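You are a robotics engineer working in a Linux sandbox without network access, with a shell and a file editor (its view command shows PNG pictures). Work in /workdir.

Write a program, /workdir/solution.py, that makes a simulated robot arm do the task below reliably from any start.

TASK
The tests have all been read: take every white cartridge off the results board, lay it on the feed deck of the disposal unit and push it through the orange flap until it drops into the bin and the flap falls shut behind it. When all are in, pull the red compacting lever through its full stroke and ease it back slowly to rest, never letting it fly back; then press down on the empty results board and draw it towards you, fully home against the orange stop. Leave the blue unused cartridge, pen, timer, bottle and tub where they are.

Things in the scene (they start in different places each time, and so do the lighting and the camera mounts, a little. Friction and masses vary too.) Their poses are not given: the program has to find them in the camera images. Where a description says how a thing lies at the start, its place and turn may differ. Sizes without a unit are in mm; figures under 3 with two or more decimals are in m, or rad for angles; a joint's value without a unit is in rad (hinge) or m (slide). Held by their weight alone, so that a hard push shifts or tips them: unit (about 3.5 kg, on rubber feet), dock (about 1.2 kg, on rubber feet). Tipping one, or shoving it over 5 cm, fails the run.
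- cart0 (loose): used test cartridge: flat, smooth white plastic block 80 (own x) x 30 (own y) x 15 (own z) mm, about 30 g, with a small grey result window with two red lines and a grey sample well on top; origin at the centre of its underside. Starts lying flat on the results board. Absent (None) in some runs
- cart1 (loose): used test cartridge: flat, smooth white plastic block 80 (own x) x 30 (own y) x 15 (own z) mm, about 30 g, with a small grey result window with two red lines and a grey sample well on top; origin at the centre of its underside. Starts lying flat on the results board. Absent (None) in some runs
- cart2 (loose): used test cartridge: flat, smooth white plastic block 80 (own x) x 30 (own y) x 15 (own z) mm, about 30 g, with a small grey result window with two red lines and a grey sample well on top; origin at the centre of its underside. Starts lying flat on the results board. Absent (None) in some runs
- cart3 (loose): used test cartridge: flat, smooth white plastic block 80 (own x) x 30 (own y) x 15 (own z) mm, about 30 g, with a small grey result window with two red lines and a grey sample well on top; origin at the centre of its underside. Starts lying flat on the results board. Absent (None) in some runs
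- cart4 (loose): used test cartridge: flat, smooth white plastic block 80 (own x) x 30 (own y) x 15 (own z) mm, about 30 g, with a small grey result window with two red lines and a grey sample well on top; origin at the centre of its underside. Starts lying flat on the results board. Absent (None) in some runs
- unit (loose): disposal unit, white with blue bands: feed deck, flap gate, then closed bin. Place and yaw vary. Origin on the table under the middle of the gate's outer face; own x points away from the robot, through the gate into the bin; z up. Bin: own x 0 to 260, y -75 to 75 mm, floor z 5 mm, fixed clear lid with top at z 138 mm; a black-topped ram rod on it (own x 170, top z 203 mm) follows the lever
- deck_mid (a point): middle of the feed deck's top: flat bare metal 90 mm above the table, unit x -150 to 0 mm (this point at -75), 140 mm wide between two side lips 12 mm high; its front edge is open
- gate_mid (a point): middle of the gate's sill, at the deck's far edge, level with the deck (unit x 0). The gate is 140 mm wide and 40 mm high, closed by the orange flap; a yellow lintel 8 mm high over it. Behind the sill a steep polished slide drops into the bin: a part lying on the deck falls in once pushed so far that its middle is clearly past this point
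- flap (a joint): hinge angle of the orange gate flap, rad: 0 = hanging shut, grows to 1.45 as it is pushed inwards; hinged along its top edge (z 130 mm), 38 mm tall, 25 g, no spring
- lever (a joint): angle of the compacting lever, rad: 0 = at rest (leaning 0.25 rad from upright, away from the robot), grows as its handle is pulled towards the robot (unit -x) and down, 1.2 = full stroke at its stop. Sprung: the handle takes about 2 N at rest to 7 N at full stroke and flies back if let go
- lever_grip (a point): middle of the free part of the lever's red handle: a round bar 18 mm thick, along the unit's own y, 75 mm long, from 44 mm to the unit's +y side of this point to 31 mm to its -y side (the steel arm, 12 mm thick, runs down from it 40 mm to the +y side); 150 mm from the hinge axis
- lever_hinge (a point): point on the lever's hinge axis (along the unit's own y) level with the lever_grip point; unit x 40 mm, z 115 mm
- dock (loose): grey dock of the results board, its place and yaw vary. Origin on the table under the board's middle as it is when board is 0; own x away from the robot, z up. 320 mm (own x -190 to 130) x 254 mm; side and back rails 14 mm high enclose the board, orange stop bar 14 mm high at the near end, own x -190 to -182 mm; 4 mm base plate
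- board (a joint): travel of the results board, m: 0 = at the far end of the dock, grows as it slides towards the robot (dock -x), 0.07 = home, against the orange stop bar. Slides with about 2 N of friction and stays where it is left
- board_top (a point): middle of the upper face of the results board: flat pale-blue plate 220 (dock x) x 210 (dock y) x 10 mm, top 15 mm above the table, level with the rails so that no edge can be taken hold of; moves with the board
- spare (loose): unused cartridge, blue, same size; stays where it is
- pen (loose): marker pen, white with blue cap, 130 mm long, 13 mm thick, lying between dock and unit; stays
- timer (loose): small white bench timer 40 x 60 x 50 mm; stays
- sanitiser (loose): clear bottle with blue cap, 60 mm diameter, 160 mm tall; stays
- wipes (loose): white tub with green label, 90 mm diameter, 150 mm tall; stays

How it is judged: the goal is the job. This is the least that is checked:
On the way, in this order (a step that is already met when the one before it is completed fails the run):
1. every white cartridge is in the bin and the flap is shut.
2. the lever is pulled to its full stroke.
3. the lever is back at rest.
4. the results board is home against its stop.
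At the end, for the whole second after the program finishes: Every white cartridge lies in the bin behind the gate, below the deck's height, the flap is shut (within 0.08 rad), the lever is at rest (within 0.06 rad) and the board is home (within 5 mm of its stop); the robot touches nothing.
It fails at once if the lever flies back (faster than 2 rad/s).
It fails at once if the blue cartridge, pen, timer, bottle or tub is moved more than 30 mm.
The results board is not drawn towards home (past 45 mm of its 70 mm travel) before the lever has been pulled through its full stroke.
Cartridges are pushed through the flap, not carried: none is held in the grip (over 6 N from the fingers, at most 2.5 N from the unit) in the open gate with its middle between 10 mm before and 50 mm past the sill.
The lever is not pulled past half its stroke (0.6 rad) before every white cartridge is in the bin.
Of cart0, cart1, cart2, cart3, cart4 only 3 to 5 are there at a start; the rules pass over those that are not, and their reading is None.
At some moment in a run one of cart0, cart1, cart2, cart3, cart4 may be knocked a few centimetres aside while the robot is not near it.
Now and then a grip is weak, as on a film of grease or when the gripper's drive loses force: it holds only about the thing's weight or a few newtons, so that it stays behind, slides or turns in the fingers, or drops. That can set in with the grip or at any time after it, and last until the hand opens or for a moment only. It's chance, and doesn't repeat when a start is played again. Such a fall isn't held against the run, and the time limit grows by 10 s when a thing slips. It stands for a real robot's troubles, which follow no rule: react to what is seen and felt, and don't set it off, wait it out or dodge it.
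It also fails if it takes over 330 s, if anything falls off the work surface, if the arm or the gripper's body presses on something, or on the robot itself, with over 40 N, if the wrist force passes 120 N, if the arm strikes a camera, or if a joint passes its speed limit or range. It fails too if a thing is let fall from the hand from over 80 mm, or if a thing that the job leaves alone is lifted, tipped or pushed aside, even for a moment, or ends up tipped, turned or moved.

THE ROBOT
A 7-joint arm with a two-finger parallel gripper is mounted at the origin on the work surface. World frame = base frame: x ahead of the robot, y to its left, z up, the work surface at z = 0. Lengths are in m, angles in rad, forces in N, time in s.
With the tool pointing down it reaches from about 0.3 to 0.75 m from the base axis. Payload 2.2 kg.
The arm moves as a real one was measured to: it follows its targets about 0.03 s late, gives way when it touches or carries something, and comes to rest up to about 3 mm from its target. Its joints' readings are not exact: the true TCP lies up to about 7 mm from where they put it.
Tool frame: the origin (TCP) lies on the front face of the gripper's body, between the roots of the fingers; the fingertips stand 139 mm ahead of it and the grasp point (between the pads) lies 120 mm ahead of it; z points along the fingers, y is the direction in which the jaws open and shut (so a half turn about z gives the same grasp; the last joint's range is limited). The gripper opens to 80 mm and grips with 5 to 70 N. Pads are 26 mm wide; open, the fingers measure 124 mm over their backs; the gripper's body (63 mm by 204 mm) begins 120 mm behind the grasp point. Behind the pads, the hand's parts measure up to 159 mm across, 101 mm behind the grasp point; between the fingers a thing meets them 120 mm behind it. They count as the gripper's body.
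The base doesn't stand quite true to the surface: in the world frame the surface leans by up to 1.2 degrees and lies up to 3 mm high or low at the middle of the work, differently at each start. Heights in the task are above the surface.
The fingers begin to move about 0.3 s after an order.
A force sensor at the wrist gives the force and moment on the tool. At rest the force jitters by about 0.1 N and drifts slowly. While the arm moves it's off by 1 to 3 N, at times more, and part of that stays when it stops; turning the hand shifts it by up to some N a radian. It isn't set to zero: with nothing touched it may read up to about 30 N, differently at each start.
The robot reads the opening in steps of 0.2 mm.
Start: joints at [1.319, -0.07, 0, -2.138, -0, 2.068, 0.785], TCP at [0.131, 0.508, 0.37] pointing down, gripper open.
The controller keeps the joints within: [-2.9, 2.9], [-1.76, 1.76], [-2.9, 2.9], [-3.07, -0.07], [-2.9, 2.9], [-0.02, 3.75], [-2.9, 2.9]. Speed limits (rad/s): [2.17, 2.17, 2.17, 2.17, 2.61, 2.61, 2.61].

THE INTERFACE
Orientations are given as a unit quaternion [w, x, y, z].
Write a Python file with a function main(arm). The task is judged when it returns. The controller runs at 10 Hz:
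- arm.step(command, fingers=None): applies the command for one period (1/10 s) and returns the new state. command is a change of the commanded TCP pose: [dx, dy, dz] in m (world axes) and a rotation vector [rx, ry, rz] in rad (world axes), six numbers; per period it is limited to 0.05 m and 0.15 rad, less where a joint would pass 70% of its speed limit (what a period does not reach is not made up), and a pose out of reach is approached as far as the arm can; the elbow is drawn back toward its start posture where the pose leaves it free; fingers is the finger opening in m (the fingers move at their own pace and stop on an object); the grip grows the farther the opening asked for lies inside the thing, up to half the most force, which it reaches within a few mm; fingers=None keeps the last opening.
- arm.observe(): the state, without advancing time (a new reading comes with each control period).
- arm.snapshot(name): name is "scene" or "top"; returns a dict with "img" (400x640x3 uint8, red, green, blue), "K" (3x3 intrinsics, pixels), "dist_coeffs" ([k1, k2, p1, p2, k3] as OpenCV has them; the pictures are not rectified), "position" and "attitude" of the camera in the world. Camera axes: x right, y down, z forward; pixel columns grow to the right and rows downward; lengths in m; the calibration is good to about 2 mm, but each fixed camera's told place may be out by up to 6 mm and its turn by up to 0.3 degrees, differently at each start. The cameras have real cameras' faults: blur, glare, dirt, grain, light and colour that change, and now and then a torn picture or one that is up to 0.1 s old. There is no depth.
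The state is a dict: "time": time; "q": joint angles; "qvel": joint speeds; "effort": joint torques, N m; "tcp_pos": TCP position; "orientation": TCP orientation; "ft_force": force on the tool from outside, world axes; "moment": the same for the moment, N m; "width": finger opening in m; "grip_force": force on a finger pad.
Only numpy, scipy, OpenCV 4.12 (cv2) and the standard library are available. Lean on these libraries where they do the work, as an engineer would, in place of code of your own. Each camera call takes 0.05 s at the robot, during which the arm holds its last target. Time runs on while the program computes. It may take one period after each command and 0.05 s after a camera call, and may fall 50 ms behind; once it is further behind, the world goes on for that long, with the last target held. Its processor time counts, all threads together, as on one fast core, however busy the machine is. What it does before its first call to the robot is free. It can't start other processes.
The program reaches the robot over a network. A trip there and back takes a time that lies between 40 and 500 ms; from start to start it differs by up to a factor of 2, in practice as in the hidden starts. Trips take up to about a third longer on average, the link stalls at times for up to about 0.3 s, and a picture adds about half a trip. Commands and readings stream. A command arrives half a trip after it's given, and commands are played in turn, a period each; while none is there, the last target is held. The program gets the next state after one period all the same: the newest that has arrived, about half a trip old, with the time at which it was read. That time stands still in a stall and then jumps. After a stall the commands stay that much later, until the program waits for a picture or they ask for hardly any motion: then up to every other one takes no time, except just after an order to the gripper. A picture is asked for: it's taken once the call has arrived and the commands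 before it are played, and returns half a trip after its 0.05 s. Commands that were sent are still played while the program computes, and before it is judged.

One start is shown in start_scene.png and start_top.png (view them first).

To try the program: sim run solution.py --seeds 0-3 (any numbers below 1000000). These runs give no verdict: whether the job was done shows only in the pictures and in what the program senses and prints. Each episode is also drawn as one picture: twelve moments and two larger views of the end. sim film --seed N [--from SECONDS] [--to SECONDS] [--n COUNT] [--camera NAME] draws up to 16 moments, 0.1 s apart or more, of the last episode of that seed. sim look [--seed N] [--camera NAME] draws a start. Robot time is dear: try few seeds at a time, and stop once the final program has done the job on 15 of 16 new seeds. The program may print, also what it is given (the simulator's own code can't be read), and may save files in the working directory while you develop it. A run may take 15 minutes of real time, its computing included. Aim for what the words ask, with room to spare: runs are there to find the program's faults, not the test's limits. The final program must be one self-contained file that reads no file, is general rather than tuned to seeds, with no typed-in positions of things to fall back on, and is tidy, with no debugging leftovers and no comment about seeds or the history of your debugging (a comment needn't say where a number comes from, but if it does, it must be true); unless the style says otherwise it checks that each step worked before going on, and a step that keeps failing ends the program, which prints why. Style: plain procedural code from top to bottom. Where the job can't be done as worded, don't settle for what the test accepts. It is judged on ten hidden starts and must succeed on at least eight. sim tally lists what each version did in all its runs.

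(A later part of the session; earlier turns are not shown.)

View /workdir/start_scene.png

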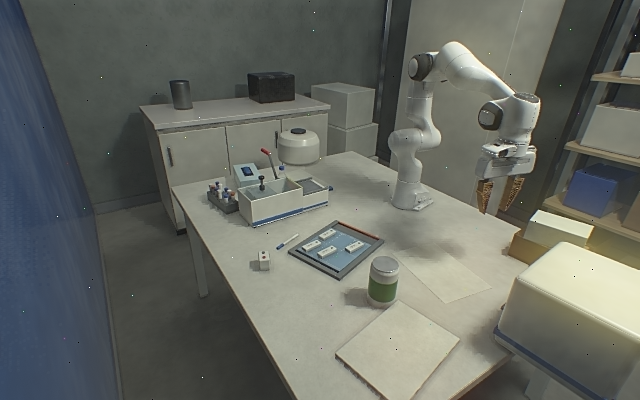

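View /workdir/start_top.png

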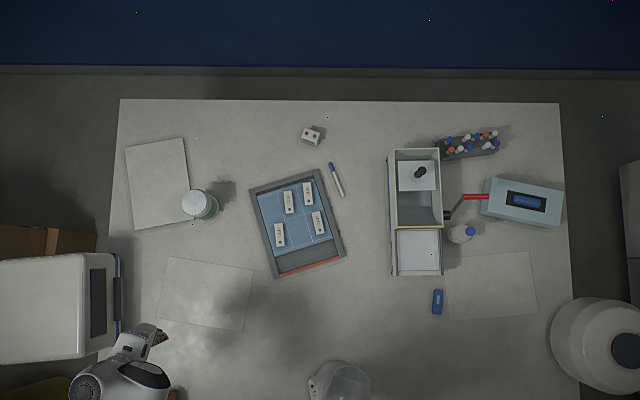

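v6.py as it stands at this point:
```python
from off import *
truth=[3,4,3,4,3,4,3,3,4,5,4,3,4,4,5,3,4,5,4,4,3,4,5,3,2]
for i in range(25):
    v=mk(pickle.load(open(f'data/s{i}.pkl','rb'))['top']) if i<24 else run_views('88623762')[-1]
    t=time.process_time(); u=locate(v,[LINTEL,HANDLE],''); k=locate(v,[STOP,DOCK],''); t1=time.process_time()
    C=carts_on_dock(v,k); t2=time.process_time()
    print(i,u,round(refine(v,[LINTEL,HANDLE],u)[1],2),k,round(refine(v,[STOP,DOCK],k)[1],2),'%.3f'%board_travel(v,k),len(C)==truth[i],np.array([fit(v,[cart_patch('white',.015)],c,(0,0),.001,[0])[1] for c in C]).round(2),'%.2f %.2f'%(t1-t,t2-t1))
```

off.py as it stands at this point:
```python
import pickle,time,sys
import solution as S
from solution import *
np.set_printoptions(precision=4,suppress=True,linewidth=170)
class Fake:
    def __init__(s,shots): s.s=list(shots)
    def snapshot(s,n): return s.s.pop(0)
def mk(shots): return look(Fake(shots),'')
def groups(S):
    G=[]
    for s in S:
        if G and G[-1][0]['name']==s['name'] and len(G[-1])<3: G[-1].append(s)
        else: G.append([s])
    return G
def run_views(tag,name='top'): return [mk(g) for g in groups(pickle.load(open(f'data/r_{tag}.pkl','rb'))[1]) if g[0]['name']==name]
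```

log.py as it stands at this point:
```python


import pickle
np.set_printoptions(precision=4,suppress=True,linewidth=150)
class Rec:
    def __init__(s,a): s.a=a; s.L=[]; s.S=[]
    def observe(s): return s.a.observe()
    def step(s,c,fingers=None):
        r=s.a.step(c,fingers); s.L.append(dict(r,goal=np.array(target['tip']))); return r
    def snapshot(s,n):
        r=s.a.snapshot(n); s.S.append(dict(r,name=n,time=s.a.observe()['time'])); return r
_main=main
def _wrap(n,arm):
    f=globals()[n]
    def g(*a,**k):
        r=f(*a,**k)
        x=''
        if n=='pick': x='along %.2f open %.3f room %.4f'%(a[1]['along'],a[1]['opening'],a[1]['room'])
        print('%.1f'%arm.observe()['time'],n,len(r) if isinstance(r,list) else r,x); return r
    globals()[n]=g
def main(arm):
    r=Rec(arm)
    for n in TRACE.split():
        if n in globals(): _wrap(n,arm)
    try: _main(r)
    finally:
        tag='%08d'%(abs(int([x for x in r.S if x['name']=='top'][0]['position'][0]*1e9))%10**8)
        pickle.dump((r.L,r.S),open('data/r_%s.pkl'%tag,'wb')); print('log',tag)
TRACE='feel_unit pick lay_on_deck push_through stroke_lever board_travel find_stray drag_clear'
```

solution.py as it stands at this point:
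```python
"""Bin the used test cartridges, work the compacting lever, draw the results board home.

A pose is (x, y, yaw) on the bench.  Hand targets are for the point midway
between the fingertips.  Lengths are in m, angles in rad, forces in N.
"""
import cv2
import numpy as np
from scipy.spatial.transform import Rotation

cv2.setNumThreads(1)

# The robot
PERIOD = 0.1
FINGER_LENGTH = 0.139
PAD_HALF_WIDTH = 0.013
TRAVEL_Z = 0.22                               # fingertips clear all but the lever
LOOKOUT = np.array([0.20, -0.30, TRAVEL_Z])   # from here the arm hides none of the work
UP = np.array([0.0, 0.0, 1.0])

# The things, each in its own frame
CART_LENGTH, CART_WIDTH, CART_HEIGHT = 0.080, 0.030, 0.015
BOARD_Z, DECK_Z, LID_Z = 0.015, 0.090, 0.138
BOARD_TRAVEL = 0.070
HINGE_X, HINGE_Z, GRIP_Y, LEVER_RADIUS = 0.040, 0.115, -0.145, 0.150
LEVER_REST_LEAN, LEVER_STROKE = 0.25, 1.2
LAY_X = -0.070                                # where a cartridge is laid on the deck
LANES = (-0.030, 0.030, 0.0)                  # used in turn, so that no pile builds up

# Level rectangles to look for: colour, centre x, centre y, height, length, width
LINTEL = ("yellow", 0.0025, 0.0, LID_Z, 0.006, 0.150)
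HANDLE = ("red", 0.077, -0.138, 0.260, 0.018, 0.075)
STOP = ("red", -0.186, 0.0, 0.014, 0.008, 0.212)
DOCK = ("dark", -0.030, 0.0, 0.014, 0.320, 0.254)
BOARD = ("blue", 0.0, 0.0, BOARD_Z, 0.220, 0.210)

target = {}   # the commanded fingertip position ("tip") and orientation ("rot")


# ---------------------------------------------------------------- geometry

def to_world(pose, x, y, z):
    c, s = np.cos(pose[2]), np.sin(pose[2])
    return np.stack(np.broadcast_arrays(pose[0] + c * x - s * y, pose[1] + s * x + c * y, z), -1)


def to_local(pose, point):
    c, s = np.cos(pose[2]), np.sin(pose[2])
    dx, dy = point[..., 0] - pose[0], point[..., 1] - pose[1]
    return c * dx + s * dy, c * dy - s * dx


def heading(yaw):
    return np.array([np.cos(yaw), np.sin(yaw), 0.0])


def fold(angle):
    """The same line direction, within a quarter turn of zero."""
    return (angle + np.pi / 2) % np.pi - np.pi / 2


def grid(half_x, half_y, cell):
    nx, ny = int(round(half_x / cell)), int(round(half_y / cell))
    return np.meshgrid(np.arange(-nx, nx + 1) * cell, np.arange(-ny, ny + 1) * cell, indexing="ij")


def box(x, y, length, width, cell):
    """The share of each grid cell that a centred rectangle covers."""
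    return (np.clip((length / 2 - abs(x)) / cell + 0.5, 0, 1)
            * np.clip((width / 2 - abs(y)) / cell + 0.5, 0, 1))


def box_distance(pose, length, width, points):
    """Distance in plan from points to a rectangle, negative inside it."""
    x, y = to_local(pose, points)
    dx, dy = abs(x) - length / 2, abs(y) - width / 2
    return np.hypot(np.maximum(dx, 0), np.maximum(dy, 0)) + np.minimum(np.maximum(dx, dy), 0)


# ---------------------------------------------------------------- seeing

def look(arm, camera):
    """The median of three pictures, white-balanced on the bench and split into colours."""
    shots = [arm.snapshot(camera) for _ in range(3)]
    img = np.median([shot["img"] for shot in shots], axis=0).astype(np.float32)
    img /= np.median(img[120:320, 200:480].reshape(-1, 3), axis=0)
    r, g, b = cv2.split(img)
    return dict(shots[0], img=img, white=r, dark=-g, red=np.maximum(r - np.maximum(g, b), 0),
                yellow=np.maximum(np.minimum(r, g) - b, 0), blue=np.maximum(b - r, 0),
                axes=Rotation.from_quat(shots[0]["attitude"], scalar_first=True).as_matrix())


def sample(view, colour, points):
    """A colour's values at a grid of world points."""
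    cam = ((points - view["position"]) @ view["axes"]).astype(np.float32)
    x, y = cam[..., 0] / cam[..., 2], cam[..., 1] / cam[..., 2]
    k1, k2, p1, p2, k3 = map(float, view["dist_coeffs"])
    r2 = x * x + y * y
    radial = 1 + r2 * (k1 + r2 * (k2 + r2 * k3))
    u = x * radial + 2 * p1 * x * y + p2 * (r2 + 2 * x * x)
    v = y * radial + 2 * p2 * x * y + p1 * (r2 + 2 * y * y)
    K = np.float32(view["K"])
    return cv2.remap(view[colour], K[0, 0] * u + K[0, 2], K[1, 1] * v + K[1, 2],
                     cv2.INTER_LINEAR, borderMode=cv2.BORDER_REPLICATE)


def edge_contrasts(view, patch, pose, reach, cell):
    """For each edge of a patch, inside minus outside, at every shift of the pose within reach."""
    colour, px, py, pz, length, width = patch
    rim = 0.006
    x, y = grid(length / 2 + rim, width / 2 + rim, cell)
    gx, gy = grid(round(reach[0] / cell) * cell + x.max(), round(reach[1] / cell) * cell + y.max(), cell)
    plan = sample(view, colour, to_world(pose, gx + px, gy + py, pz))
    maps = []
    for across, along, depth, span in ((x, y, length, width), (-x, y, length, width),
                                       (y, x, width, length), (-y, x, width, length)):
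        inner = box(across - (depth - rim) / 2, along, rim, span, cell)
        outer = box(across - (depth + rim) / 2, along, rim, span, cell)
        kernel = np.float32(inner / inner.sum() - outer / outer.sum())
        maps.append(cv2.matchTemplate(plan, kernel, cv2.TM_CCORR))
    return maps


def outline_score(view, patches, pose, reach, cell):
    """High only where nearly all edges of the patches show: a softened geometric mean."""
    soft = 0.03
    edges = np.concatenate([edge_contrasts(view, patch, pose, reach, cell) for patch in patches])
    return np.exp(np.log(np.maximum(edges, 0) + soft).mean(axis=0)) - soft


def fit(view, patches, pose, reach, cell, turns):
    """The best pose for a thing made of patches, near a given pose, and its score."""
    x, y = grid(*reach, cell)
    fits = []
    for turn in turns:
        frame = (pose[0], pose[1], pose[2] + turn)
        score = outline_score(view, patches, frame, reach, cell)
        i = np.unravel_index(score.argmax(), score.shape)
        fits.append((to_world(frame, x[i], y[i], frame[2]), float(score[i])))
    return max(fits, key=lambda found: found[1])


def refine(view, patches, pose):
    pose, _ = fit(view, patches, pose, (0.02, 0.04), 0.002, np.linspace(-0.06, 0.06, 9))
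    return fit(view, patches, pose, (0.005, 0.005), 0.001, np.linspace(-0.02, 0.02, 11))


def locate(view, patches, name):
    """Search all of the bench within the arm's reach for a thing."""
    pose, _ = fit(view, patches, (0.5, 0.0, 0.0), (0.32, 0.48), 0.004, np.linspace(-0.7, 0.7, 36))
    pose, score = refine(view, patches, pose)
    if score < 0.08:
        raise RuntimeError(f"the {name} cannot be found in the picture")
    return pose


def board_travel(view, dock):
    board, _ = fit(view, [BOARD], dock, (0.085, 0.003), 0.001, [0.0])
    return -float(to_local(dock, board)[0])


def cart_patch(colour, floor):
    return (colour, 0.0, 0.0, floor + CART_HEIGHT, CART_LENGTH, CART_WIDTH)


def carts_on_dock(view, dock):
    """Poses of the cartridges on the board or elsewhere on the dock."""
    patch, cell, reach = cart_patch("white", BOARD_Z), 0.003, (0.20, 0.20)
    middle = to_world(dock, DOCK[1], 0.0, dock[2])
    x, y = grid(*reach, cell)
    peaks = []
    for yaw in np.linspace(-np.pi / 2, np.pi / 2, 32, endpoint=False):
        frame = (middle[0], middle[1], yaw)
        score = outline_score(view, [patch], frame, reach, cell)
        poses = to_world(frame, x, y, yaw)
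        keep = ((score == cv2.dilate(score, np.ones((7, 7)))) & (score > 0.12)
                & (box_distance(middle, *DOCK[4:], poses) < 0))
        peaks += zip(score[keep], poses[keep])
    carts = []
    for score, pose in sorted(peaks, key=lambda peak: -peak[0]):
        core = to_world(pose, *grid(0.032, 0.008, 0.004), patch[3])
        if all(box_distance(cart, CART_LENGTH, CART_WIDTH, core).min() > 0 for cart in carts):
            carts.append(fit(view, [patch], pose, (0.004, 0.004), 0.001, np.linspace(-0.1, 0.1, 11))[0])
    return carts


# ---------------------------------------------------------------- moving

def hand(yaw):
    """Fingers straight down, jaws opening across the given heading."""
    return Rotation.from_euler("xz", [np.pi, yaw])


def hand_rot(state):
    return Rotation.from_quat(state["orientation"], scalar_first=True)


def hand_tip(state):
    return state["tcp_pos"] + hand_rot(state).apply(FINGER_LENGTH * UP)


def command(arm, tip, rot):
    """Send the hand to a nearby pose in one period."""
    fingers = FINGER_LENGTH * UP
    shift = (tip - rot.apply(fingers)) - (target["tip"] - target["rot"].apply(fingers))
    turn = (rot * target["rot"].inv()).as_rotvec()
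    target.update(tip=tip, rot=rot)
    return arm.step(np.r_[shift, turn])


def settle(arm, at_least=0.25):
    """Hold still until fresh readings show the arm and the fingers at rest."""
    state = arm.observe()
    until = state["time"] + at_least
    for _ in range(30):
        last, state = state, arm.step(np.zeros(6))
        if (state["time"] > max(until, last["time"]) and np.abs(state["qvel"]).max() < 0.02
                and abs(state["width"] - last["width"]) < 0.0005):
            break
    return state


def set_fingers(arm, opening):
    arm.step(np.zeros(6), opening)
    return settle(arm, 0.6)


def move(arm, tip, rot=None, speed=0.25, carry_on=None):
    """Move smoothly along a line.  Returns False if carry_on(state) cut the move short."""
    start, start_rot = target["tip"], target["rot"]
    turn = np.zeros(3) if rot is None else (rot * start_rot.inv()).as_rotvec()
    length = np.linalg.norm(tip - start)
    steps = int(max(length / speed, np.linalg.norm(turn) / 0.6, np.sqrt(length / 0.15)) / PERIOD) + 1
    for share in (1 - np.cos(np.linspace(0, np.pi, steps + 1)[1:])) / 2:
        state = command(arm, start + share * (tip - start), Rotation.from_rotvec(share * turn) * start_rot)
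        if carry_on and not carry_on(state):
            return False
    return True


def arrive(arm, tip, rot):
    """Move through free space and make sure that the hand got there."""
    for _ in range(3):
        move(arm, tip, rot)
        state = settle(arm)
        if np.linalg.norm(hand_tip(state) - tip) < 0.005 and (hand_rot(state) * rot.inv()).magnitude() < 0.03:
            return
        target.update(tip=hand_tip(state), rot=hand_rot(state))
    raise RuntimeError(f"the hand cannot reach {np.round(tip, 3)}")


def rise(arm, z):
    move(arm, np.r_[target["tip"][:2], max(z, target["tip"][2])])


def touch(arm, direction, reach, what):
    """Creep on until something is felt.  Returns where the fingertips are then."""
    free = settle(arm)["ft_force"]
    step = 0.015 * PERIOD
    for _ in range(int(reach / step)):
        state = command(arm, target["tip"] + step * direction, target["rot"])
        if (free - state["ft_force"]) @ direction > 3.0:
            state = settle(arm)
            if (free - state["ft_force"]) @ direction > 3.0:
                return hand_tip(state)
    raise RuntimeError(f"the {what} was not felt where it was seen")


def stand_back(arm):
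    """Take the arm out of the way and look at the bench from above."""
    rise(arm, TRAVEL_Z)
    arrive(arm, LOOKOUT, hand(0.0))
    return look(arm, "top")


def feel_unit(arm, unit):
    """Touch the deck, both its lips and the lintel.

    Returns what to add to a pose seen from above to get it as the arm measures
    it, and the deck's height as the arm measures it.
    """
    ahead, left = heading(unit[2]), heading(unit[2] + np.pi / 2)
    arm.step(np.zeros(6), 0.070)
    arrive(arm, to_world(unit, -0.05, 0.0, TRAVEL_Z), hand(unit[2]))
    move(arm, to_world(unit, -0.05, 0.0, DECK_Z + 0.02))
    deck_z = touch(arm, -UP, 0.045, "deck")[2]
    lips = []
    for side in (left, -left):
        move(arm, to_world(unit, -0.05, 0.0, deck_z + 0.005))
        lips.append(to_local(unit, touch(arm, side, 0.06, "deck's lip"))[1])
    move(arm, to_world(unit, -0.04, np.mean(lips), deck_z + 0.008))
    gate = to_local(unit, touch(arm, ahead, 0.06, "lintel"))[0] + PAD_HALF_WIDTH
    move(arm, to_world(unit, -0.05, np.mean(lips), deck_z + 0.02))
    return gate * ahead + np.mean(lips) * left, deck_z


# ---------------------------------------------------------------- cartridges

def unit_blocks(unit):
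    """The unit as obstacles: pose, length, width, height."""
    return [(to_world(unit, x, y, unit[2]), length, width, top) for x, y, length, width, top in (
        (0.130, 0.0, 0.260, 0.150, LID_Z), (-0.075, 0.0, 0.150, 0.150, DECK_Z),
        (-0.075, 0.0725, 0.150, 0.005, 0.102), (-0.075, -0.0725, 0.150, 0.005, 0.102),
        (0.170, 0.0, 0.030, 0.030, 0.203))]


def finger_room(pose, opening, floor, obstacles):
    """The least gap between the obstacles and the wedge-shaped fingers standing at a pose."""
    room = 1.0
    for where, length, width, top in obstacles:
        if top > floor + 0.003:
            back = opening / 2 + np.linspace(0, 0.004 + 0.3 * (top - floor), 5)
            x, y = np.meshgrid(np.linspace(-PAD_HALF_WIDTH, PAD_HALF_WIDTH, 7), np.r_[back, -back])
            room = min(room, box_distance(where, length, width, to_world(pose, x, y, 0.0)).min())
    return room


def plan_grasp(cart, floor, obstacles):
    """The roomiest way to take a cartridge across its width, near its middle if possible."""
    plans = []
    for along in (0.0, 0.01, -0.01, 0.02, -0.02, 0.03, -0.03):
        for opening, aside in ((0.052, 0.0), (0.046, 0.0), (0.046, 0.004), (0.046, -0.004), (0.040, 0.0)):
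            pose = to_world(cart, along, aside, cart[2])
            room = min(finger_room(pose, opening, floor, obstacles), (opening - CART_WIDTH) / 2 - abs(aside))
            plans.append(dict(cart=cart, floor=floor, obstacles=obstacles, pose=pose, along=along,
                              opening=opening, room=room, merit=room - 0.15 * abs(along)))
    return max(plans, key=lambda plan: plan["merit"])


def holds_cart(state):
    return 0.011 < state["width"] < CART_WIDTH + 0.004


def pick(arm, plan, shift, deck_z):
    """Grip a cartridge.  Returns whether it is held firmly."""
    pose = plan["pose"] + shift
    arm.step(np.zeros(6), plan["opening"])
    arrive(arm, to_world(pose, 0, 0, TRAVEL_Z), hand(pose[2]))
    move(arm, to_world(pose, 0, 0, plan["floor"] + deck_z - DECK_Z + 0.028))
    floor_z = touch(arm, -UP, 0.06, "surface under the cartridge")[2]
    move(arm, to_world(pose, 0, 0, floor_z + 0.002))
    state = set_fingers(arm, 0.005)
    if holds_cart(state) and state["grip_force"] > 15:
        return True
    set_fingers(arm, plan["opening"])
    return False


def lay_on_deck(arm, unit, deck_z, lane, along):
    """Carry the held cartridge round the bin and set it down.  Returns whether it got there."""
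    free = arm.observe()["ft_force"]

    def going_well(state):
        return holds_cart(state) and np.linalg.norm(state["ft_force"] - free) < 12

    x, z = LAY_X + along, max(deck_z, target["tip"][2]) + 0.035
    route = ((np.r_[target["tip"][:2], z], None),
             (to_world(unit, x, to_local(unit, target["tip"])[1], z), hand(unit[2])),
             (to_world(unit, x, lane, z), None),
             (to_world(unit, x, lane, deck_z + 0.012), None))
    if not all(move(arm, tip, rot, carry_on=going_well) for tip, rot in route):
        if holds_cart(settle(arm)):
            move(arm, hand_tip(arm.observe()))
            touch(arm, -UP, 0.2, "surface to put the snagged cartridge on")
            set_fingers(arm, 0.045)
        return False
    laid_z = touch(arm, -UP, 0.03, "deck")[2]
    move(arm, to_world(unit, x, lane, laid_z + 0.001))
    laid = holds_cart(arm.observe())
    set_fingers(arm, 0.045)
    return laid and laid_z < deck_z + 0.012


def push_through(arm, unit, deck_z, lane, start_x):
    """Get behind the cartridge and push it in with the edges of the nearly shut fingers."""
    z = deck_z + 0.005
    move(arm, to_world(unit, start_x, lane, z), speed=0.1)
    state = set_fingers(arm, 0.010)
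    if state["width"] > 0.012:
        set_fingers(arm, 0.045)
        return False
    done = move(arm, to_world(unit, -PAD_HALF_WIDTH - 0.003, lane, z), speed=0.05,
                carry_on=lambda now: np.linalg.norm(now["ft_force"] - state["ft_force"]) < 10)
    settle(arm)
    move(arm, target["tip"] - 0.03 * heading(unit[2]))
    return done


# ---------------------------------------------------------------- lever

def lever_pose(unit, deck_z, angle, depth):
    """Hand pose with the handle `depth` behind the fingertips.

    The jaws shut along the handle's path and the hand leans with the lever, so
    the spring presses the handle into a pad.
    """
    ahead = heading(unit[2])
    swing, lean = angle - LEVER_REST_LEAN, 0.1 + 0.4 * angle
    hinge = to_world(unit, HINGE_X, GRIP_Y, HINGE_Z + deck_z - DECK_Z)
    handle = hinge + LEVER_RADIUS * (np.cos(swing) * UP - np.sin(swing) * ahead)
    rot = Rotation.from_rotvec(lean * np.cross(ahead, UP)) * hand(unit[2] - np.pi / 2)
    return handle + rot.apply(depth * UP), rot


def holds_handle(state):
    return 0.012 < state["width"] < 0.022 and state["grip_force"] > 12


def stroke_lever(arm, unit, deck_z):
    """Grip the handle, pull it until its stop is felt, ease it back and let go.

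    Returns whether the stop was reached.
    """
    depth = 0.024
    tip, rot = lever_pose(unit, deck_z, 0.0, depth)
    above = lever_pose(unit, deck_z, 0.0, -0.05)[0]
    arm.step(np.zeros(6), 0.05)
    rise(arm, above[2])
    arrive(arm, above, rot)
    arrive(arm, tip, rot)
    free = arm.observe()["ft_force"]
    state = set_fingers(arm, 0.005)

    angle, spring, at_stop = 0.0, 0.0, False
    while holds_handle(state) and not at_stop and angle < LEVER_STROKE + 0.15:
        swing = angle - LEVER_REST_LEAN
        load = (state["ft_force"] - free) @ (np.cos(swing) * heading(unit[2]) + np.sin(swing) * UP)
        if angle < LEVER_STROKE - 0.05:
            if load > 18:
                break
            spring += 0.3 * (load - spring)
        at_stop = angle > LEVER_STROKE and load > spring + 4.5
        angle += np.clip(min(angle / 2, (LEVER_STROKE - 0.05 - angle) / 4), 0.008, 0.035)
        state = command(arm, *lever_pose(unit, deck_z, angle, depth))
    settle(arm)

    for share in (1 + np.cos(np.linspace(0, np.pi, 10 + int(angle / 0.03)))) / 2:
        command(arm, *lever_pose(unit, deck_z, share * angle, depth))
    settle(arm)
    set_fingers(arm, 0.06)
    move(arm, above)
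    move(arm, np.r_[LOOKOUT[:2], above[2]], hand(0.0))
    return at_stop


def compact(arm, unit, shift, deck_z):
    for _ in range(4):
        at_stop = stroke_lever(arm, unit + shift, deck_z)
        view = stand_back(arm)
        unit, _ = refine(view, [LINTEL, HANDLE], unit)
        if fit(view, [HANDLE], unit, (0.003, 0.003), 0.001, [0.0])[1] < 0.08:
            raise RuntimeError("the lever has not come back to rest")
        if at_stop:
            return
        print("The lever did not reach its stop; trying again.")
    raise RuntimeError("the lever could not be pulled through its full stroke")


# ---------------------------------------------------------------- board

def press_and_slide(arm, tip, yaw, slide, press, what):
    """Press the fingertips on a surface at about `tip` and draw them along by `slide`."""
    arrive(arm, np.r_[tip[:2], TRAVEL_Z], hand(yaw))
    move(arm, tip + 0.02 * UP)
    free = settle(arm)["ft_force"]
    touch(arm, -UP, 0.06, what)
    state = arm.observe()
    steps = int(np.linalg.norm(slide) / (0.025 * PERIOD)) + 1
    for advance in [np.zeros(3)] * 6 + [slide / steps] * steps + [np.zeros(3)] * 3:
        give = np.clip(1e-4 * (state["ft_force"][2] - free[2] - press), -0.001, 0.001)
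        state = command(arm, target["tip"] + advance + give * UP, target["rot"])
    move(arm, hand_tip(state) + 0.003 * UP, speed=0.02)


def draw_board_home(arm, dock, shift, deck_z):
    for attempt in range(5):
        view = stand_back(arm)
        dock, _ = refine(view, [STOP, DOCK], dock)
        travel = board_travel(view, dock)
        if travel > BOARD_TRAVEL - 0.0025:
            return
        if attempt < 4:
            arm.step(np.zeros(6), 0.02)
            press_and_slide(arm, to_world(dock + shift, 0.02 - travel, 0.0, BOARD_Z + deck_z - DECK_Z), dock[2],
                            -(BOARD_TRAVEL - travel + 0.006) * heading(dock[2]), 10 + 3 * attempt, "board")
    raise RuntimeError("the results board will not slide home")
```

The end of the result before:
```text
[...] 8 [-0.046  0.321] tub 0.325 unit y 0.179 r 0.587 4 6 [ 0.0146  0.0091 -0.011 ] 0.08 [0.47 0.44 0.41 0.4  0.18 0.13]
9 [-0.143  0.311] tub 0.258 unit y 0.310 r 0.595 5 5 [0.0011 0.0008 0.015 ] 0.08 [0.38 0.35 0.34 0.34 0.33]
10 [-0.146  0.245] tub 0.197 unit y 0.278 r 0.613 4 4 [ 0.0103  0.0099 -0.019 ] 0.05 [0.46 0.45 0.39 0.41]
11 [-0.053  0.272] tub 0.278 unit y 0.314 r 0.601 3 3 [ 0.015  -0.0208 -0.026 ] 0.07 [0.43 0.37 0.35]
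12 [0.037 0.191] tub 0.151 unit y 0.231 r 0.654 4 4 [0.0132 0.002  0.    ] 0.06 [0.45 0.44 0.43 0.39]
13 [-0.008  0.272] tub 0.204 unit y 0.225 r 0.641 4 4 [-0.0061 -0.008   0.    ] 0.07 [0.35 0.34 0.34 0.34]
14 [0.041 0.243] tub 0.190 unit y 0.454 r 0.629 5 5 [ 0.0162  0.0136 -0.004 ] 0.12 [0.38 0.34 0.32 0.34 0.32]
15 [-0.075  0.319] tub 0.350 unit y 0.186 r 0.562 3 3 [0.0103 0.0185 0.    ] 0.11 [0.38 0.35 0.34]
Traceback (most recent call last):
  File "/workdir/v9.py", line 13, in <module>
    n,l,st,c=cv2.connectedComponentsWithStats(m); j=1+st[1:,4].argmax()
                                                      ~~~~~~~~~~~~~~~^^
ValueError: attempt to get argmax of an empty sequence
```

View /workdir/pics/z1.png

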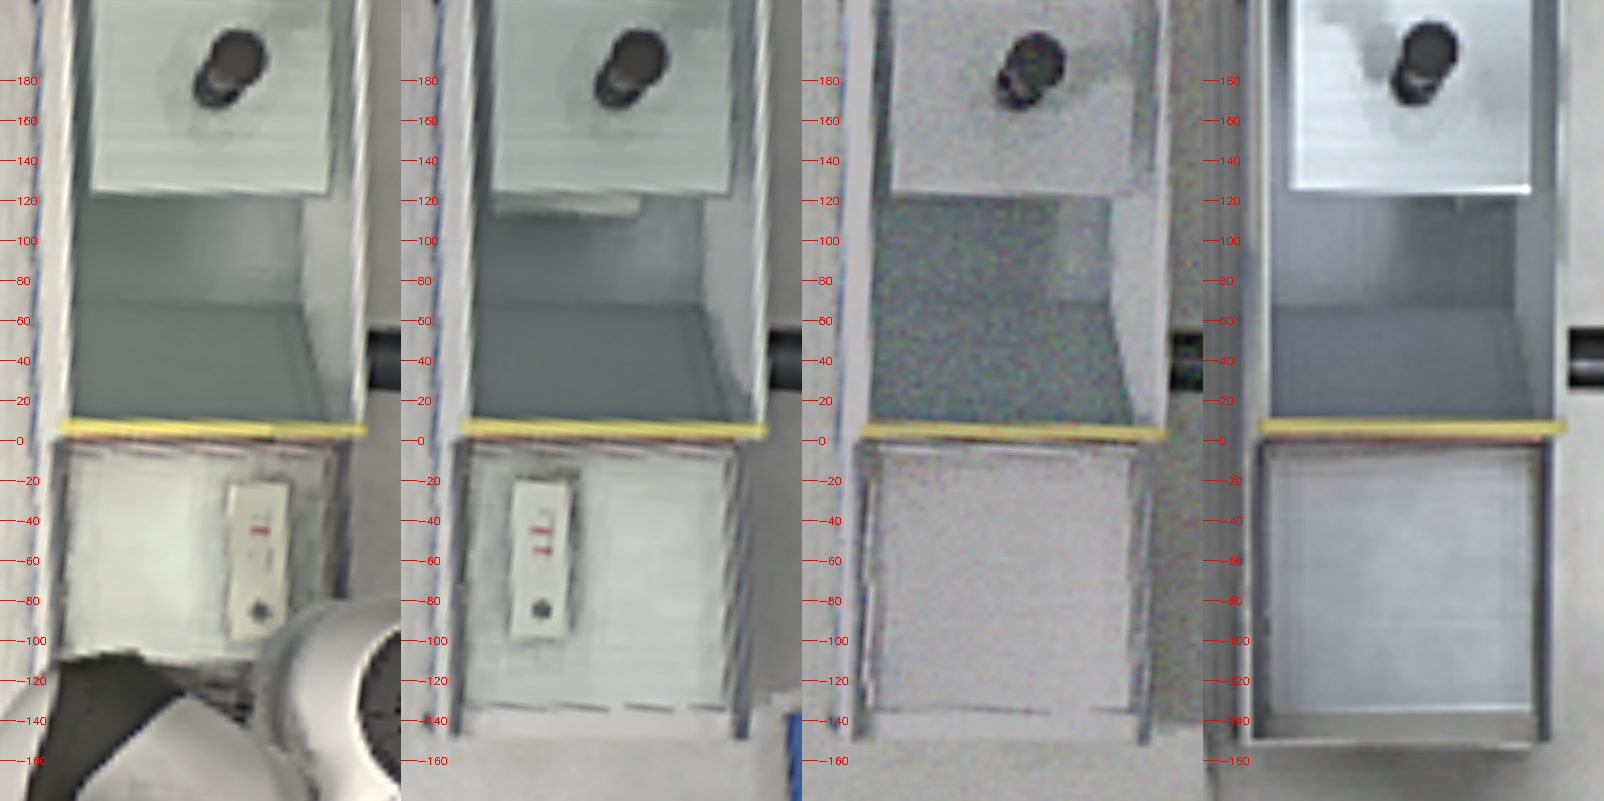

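```bash
cd /workdir; python3 - <<'E'
s=open('solution.py').read()
def rep(a,b):
    global s
    assert s.count(a)==1,a
    s=s.replace(a,b)
def between(a,b,new):
    global s
    i=s.index(a); j=s.index(b,i) if b else len(s)
    s=s[:i]+new+s[j:]

between('def cart_patch','# ---------------------------------------------------------------- moving','''def cart_patches(floor):
    """The top and the sample well of a cartridge lying at a height."""
    top = floor + CART_HEIGHT
    return [("white", 0.0, 0.0, top, CART_LENGTH, CART_WIDTH), ("dark", -0.025, 0.0, top, 0.009, 0.009)]


def search_carts(view, patches, area, least):
    """Poses, best first and not overlapping, at which a cartridge's patches show within an area."""
    middle, length, width = area
    cell, reach = 0.003, [np.hypot(length, width) / 2] * 2
    x, y = grid(*reach, cell)
    peaks = []
    for yaw in np.arange(32 * len(patches)) * np.pi / 32:   # only the well tells the two ends apart
        frame = (middle[0], middle[1], yaw)
        score = outline_score(view, patches, frame, reach, cell)
        poses = to_world(frame, x, y, yaw)
        keep = ((score == cv2.dilate(score, np.ones((7, 7)))) & (score > 0.7 * least)
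                & (box_distance(*area, poses) < 0))
        peaks += zip(score[keep], poses[keep])
    tried, carts = [], []
    for _, pose in sorted(peaks, key=lambda peak: -peak[0]):
        core = to_world(pose, *grid(0.032, 0.008, 0.004), 0.0)
        if len(tried) < 8 and all(box_distance(t, CART_LENGTH, CART_WIDTH, core).min() > 0 for t in tried):
            pose, score = fit(view, patches, pose, (0.004, 0.004), 0.001, np.linspace(-0.1, 0.1, 11))
            tried.append(pose)
            if score > least:
                carts.append((np.r_[pose[:2], fold(pose[2])], score))
    return carts


def carts_on_dock(view, dock):
    """Poses of the cartridges on the dock.  One that is faint in glare must show all four edges."""
    outline = cart_patches(BOARD_Z)[0]
    return [pose for pose, score in search_carts(view, [outline], dock_block(dock)[:3], 0.08)
            if score > 0.17 or np.min(edge_contrasts(view, outline, pose, (0, 0), 0.001)) > 0.06]


def new_cart(view, before, area, floor, elsewhere=()):
    """The pose of a cartridge that has come to lie in an area since an earlier view, or None."""
    change = view["dark"] - before["dark"]
    changes = dict(view, white=-change, dark=change)
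    patches = cart_patches(floor)
    for shown, least in ((patches, 0.085), (patches[:1], 0.07)):   # face up, face down
        for pose, _ in search_carts(changes, shown, area, least):
            body = to_world(pose, *grid(0.035, 0.012, 0.003), floor + CART_HEIGHT)
            if (sample(view, "blue", body).mean() < 0.12
                    and all(box_distance(*block[:3], pose) > 0 for block in elsewhere)):
                return pose
    return None


def flap_is_open(view, before, unit):
    """A raised flap shows orange through the lid, just behind the lintel."""
    x, y = grid(0.006, 0.055, 0.002)
    strip = to_world(unit, x + 0.016, y, 0.118)
    return sample(view, "red", strip).mean() - sample(before, "red", strip).mean() > 0.04


''')

rep('''

# ---------------------------------------------------------------- seeing''','''

def dock_block(dock):
    """The dock as a block: pose, length, width, height of its top."""
    return to_world(dock, DOCK[1], 0.0, dock[2]), DOCK[4], DOCK[5], BOARD_Z


def cart_block(cart, floor):
    return cart, CART_LENGTH, CART_WIDTH, floor + CART_HEIGHT


def unit_blocks(unit):
    """The deck, the bin, the deck's two lips and the ram rod as blocks."""
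    return [(to_world(unit, x, y, unit[2]), length, width, top) for x, y, length, width, top in (
        (-0.075, 0.0, 0.150, 0.150, DECK_Z), (0.130, 0.0, 0.260, 0.150, LID_Z),
        (-0.075, 0.0725, 0.150, 0.005, 0.102), (-0.075, -0.0725, 0.150, 0.005, 0.102),
        (0.170, 0.0, 0.030, 0.030, 0.203))]


# ---------------------------------------------------------------- seeing''')

between('def settle','def set_fingers','''def settle(arm, at_least=0.25):
    """Hold still until fresh readings show the hand and the fingers at rest."""
    state = arm.observe()
    until = state["time"] + at_least
    for step in range(1, 30):
        last, state = state, arm.step(np.zeros(6))
        if (step * PERIOD >= at_least and state["time"] > max(until, last["time"] + PERIOD / 2)
                and np.linalg.norm(hand_tip(state) - hand_tip(last)) < 0.0004
                and abs(state["width"] - last["width"]) < 0.0005):
            break
    return state


''')

rep('''def stand_back''','''def touch_down(arm, z, what):
    """Go down briskly to height z, unless something is in the way, then creep down to a touch."""
    free = arm.observe()["ft_force"]
    if not move(arm, np.r_[target["tip"][:2], z], speed=0.1,
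                carry_on=lambda state: state["ft_force"][2] - free[2] < 8):
        move(arm, hand_tip(arm.observe()) + 0.01 * UP)
    return touch(arm, -UP, target["tip"][2] - z + 0.06, what)[2]


def stand_back''')
rep('''    move(arm, to_world(unit, -0.05, 0.0, DECK_Z + 0.02))
    deck_z = touch(arm, -UP, 0.045, "deck")[2]
''','''    deck_z = touch_down(arm, DECK_Z + 0.02, "deck")
''')
i=s.index('def press_and_slide'); j=s.index('def draw_board_home'); s=s[:i]+s[j:]
rep('''def stand_back''','''def press_and_slide(arm, tip, yaw, slide, press, what):
    """Press the fingertips on a surface at `tip` and draw it along by `slide`, or until it is stopped."""
    arrive(arm, np.r_[tip[:2], TRAVEL_Z], hand(yaw))
    free = arm.observe()["ft_force"]
    touch_down(arm, tip[2] + 0.018, what)
    state = arm.observe()
    length = np.linalg.norm(slide)
    steps = int(length / (0.02 * PERIOD)) + 1
    drag = []
    for advance in [np.zeros(3)] * 5 + [slide / steps] * steps:
        give = np.clip(1e-4 * (state["ft_force"][2] - free[2] - press), -0.001, 0.001)
        state = command(arm, target["tip"] + advance + give * UP, target["rot"])
        drag.append(-state["ft_force"] @ slide / length)
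        if len(drag) > 18 and min(drag[-2:]) > np.median(drag[10:]) + 3:
            break
    move(arm, hand_tip(settle(arm)) + 0.003 * UP, speed=0.02)


def stand_back''')
i=s.rindex('def unit_blocks'); j=s.index('def finger_room'); s=s[:i]+s[j:]
rep('(0.0, 0.01, -0.01, 0.02, -0.02, 0.03, -0.03)','(0.0, 0.012, -0.012, 0.024, -0.024)')

between('def holds_cart','# ---------------------------------------------------------------- lever','''def slide_clear(arm, plan, shift, deck_z):
    """Press on a hemmed-in cartridge and slide it to where the fingers have room."""
    cart, floor, obstacles = plan["cart"], plan["floor"], plan["obstacles"]
    top = floor + CART_HEIGHT
    core = to_world(cart, *grid(0.036, 0.012, 0.004), 0.0)
    options = []
    for yaw in cart[2] + np.arange(8) * np.pi / 4:
        for slide in (0.025 * heading(yaw), 0.045 * heading(yaw)):
            blocked = any(box_distance(*block[:3], core + share * slide).min() < 0
                          for block in obstacles if block[3] > floor for share in (0.5, 1))
            overhangs = any(box_distance(*block[:3], cart + slide) > -0.01
                            for block in obstacles if block[3] == floor)
            merit = plan_grasp(cart + slide, floor, obstacles)["merit"] - 0.05 * np.linalg.norm(slide)
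            options.append((merit - blocked - 0.5 * overhangs, slide))
    slide = max(options, key=lambda option: option[0])[1]
    yaw = max(fold(cart[2] + np.arange(8) * np.pi / 8),
              key=lambda a: min(finger_room(np.r_[cart[:2], a], 0.004, top, obstacles), 0.01))
    arm.step(np.zeros(6), 0.004)
    press_and_slide(arm, to_world(cart + shift, 0, 0, top + deck_z - DECK_Z), yaw, slide, 5.0, "cartridge")


def holds_cart(state):
    return CART_HEIGHT - 0.004 < state["width"] < CART_WIDTH + 0.004


def pick(arm, plan, shift, deck_z):
    """Grip a cartridge.  Returns whether it is held firmly."""
    pose = plan["pose"] + shift
    arm.step(np.zeros(6), plan["opening"])
    arrive(arm, to_world(pose, 0, 0, TRAVEL_Z), hand(pose[2]))
    floor_z = touch_down(arm, plan["floor"] + deck_z - DECK_Z + 0.025, "surface under the cartridge")
    move(arm, to_world(pose, 0, 0, floor_z + 0.002))
    state = set_fingers(arm, 0.005)
    if holds_cart(state) and state["grip_force"] > 12:
        return True
    set_fingers(arm, plan["opening"])
    return False


def lay_on_deck(arm, unit, deck_z, lane, along):
    """Carry the held cartridge round the bin and set it down.  Returns whether it got there."""
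    free = arm.observe()["ft_force"]

    def going_well(state):
        return holds_cart(state) and np.linalg.norm(state["ft_force"] - free) < 14

    x, z = LAY_X + along, max(deck_z, target["tip"][2]) + 0.035
    beside = min(to_local(unit, target["tip"])[1], 0.17)
    route = ((np.r_[target["tip"][:2], z], None),
             (to_world(unit, x - 0.03, beside, z), hand(unit[2])),
             (to_world(unit, x, lane, z), None))
    if not all(move(arm, tip, rot, carry_on=going_well) for tip, rot in route):
        move(arm, hand_tip(arm.observe()))
        if settle(arm)["width"] > 0.008:
            touch_down(arm, 0.04, "surface to put the snagged cartridge on")
            set_fingers(arm, 0.045)
        return False
    laid_z = touch_down(arm, deck_z + 0.012, "deck")
    move(arm, to_world(unit, x, lane, laid_z + 0.001))
    laid = holds_cart(arm.observe())
    set_fingers(arm, 0.045)
    return laid and laid_z < deck_z + 0.012


def push_through(arm, unit, deck_z, lane):
    """Get behind the cartridge and push it in with the edges of the nearly shut fingers."""
    z = deck_z + 0.005
    move(arm, to_world(unit, PUSH_X, lane, z), speed=0.1)
    state = set_fingers(arm, 0.010)
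    if state["width"] > 0.012:   # the fingers have shut on the cartridge, not behind it
        set_fingers(arm, 0.045)
        return
    move(arm, to_world(unit, -PAD_HALF_WIDTH - 0.004, lane, z), speed=0.05,
         carry_on=lambda now: np.linalg.norm(now["ft_force"] - state["ft_force"]) < 10)
    settle(arm)
    move(arm, target["tip"] - 0.03 * heading(unit[2]))


def plan_next(view, before, unit, dock, left):
    """Grasp plans for the cartridges in sight, the one to deal with next first."""
    blocks = unit_blocks(unit) + [dock_block(dock)]
    carts = [(cart, BOARD_Z) for cart in carts_on_dock(view, dock)]
    on_deck = new_cart(view, before, blocks[0][:3], DECK_Z)
    if on_deck is not None:
        carts.append((on_deck, DECK_Z))
    if len(carts) < left:
        middle = np.r_[(blocks[0][0] + dock)[:2] / 2, 0.0]
        area = (middle, 0.45, abs(dock[1] - unit[1]) + 0.3)
        dropped = new_cart(view, before, area, 0.0, blocks + [cart_block(*cart) for cart in carts])
        if dropped is not None:
            carts.append((dropped, 0.0))
    blocks.append((dock, BOARD[4], BOARD[5], BOARD_Z))
    plans = [plan_grasp(*cart, blocks + [cart_block(*other) for other in carts if other is not cart])
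             for cart in carts]
    return sorted(plans, key=lambda plan: (plan["floor"] != DECK_Z, -plan["merit"]))


def bin_cartridges(arm, unit, dock, left, shift, deck_z):
    """Bin the `left` cartridges, with a fresh look at the bench after every attempt."""
    view = before = stand_back(arm)
    binned, tries, pushed = 0, 0, False
    while True:
        jammed = flap_is_open(view, before, unit)
        plans = plan_next(view, before, unit, dock, left - pushed)
        if pushed and not jammed and all(plan["floor"] != DECK_Z for plan in plans):
            left, binned, tries = left - 1, binned + 1, 0
            print(f"Cartridge {binned} is in the bin.")
        left, pushed, lane = max(left, len(plans)), False, LANES[binned % len(LANES)]
        if left == 0 and not jammed:
            return
        if tries == 6:
            raise RuntimeError(f"six tries in a row binned nothing, with {left} cartridge(s) left")
        tries += 1

        if jammed:
            print("The flap has not shut; pushing again.")
            arm.step(np.zeros(6), 0.010)
            arrive(arm, to_world(unit + shift, PUSH_X, lane, TRAVEL_Z), hand(unit[2]))
            push_through(arm, unit + shift, deck_z, lane)
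            pushed = True
        elif not plans:
            print("A cartridge is missing; looking again.")
        elif plans[0]["room"] < 0.004 and tries % 3:   # every third try is a grasp, however tight
            print("There is no room for the fingers; sliding a cartridge clear.")
            slide_clear(arm, plans[0], shift, deck_z)
        elif not pick(arm, plans[0], shift, deck_z):
            print("The grip missed or is weak.")
        elif not lay_on_deck(arm, unit + shift, deck_z, lane, plans[0]["along"]):
            print("The cartridge slipped on the way to the deck.")
        else:
            push_through(arm, unit + shift, deck_z, lane)
            pushed = True
        view = stand_back(arm)


''')
rep('''LANES =''','''PUSH_X = -0.145                               # where the fingers start to push it
LANES =''')
rep('travel + 0.006','travel + 0.015')
s+='''

# ---------------------------------------------------------------- the job

def main(arm):
    state = arm.observe()
    target.update(tip=hand_tip(state), rot=hand_rot(state))
    try:
        view = look(arm)
        unit = locate(view, [LINTEL, HANDLE], "disposal unit")
        dock = locate(view, [STOP, DOCK], "dock")
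        count = len(carts_on_dock(view, dock))
        if count == 0:
            raise RuntimeError("no cartridge can be seen on the results board")
        print(f"{count} cartridges are on the board.")
        shift, deck_z = feel_unit(arm, unit)
        bin_cartridges(arm, unit, dock, count, shift, deck_z)
        compact(arm, unit, shift, deck_z)
        draw_board_home(arm, dock, shift, deck_z)
        print("Done: cartridges binned, lever pulled and eased back, board home.")
    except RuntimeError as reason:
        print(f"Stopped: {reason}.")
'''
rep('def look(arm, camera):','def look(arm):'); rep('arm.snapshot(camera)','arm.snapshot("top")'); rep('look(arm, "top")','look(arm)')
rep('The median of three pictures,','The median of three pictures from above,')
open('solution.py','w').write(s)
E
sed -i "s/look(Fake(shots),'')/look(Fake(shots))/" off.py; sed -i 's/find_stray drag_clear/slide_clear/' log.py
cat > v6.py <<'E'
from off import *
truth=[3,4,3,4,3,4,3,3,4,5,4,3,4,4,5,3,4,5,4,4,3,4,5,3,2,2,2,0]
X=[run_views(t)[4] for t in ('88623762','74802153','99026303','64172872')]
for i in range(28):
    v=mk(pickle.load(open(f'data/s{i}.pkl','rb'))['top']) if i<24 else X[i-24]
    k=locate(v,[STOP,DOCK],''); o=cart_patches(.015)[0]
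    C=search_carts(v,[o],dock_block(k)[:3],.08)
    print(i,len(carts_on_dock(v,k))==truth[i],' '.join('%.2f/%.2f'%(s,np.min(edge_contrasts(v,o,p,(0,0),.001))) for p,s in C))
E
python3 v6.py
```

```text
0 True 0.37/0.23 0.24/0.20 0.20/0.18
1 True 0.57/0.53 0.54/0.53 0.46/0.40 0.47/0.42 0.09/0.00
2 True 0.59/0.50 0.57/0.45 0.54/0.42 0.10/0.01 0.08/-0.03
3 True 0.55/0.47 0.55/0.45 0.54/0.42 0.57/0.47 0.11/-0.00
4 True 0.47/0.39 0.38/0.35 0.36/0.34 0.08/0.01
5 True 0.49/0.36 0.49/0.38 0.47/0.41 0.41/0.30
6 True 0.43/0.42 0.42/0.35 0.44/0.42
7 True 0.56/0.48 0.53/0.44 0.50/0.46 0.08/0.00 0.08/0.00
8 True 0.57/0.52 0.56/0.42 0.54/0.48 0.52/0.43 0.11/0.01
9 True 0.41/0.33 0.38/0.31 0.36/0.29 0.36/0.26 0.35/0.28 0.09/0.04 0.08/0.02
10 True 0.62/0.56 0.64/0.58 0.59/0.58 0.62/0.59 0.09/-0.00 0.08/0.00 0.08/-0.00
11 True 0.37/0.32 0.29/0.29 0.28/0.26
12 True 0.51/0.39 0.53/0.36 0.53/0.42 0.51/0.35 0.10/0.01
13 True 0.51/0.45 0.46/0.37 0.47/0.41 0.45/0.36
14 True 0.53/0.48 0.46/0.38 0.46/0.36 0.46/0.35 0.42/0.35
15 True 0.48/0.43 0.46/0.37 0.45/0.38 0.09/0.00
16 True 0.51/0.43 0.53/0.47 0.51/0.44 0.49/0.37 0.10/0.01 0.10/0.01
17 True 0.51/0.45 0.48/0.42 0.47/0.39 0.47/0.38 0.45/0.35 0.09/-0.00 0.09/0.02
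18 True 0.45/0.39 0.44/0.35 0.39/0.35 0.40/0.38
19 True 0.50/0.42 0.49/0.41 0.47/0.41 0.47/0.38
20 True 0.49/0.43 0.42/0.38 0.41/0.35 0.08/0.01
21 True 0.46/0.40 0.44/0.36 0.44/0.39 0.40/0.32 0.10/-0.00 0.09/0.01
22 True 0.48/0.43 0.46/0.41 0.46/0.40 0.45/0.43 0.44/0.43
23 True 0.53/0.48 0.54/0.44 0.53/0.46 0.10/0.02
24 True 0.49/0.42 0.44/0.35
25 True 0.37/0.29 0.31/0.29 0.09/0.01 0.08/0.02
26 True 0.36/0.28 0.34/0.24
27 True
```

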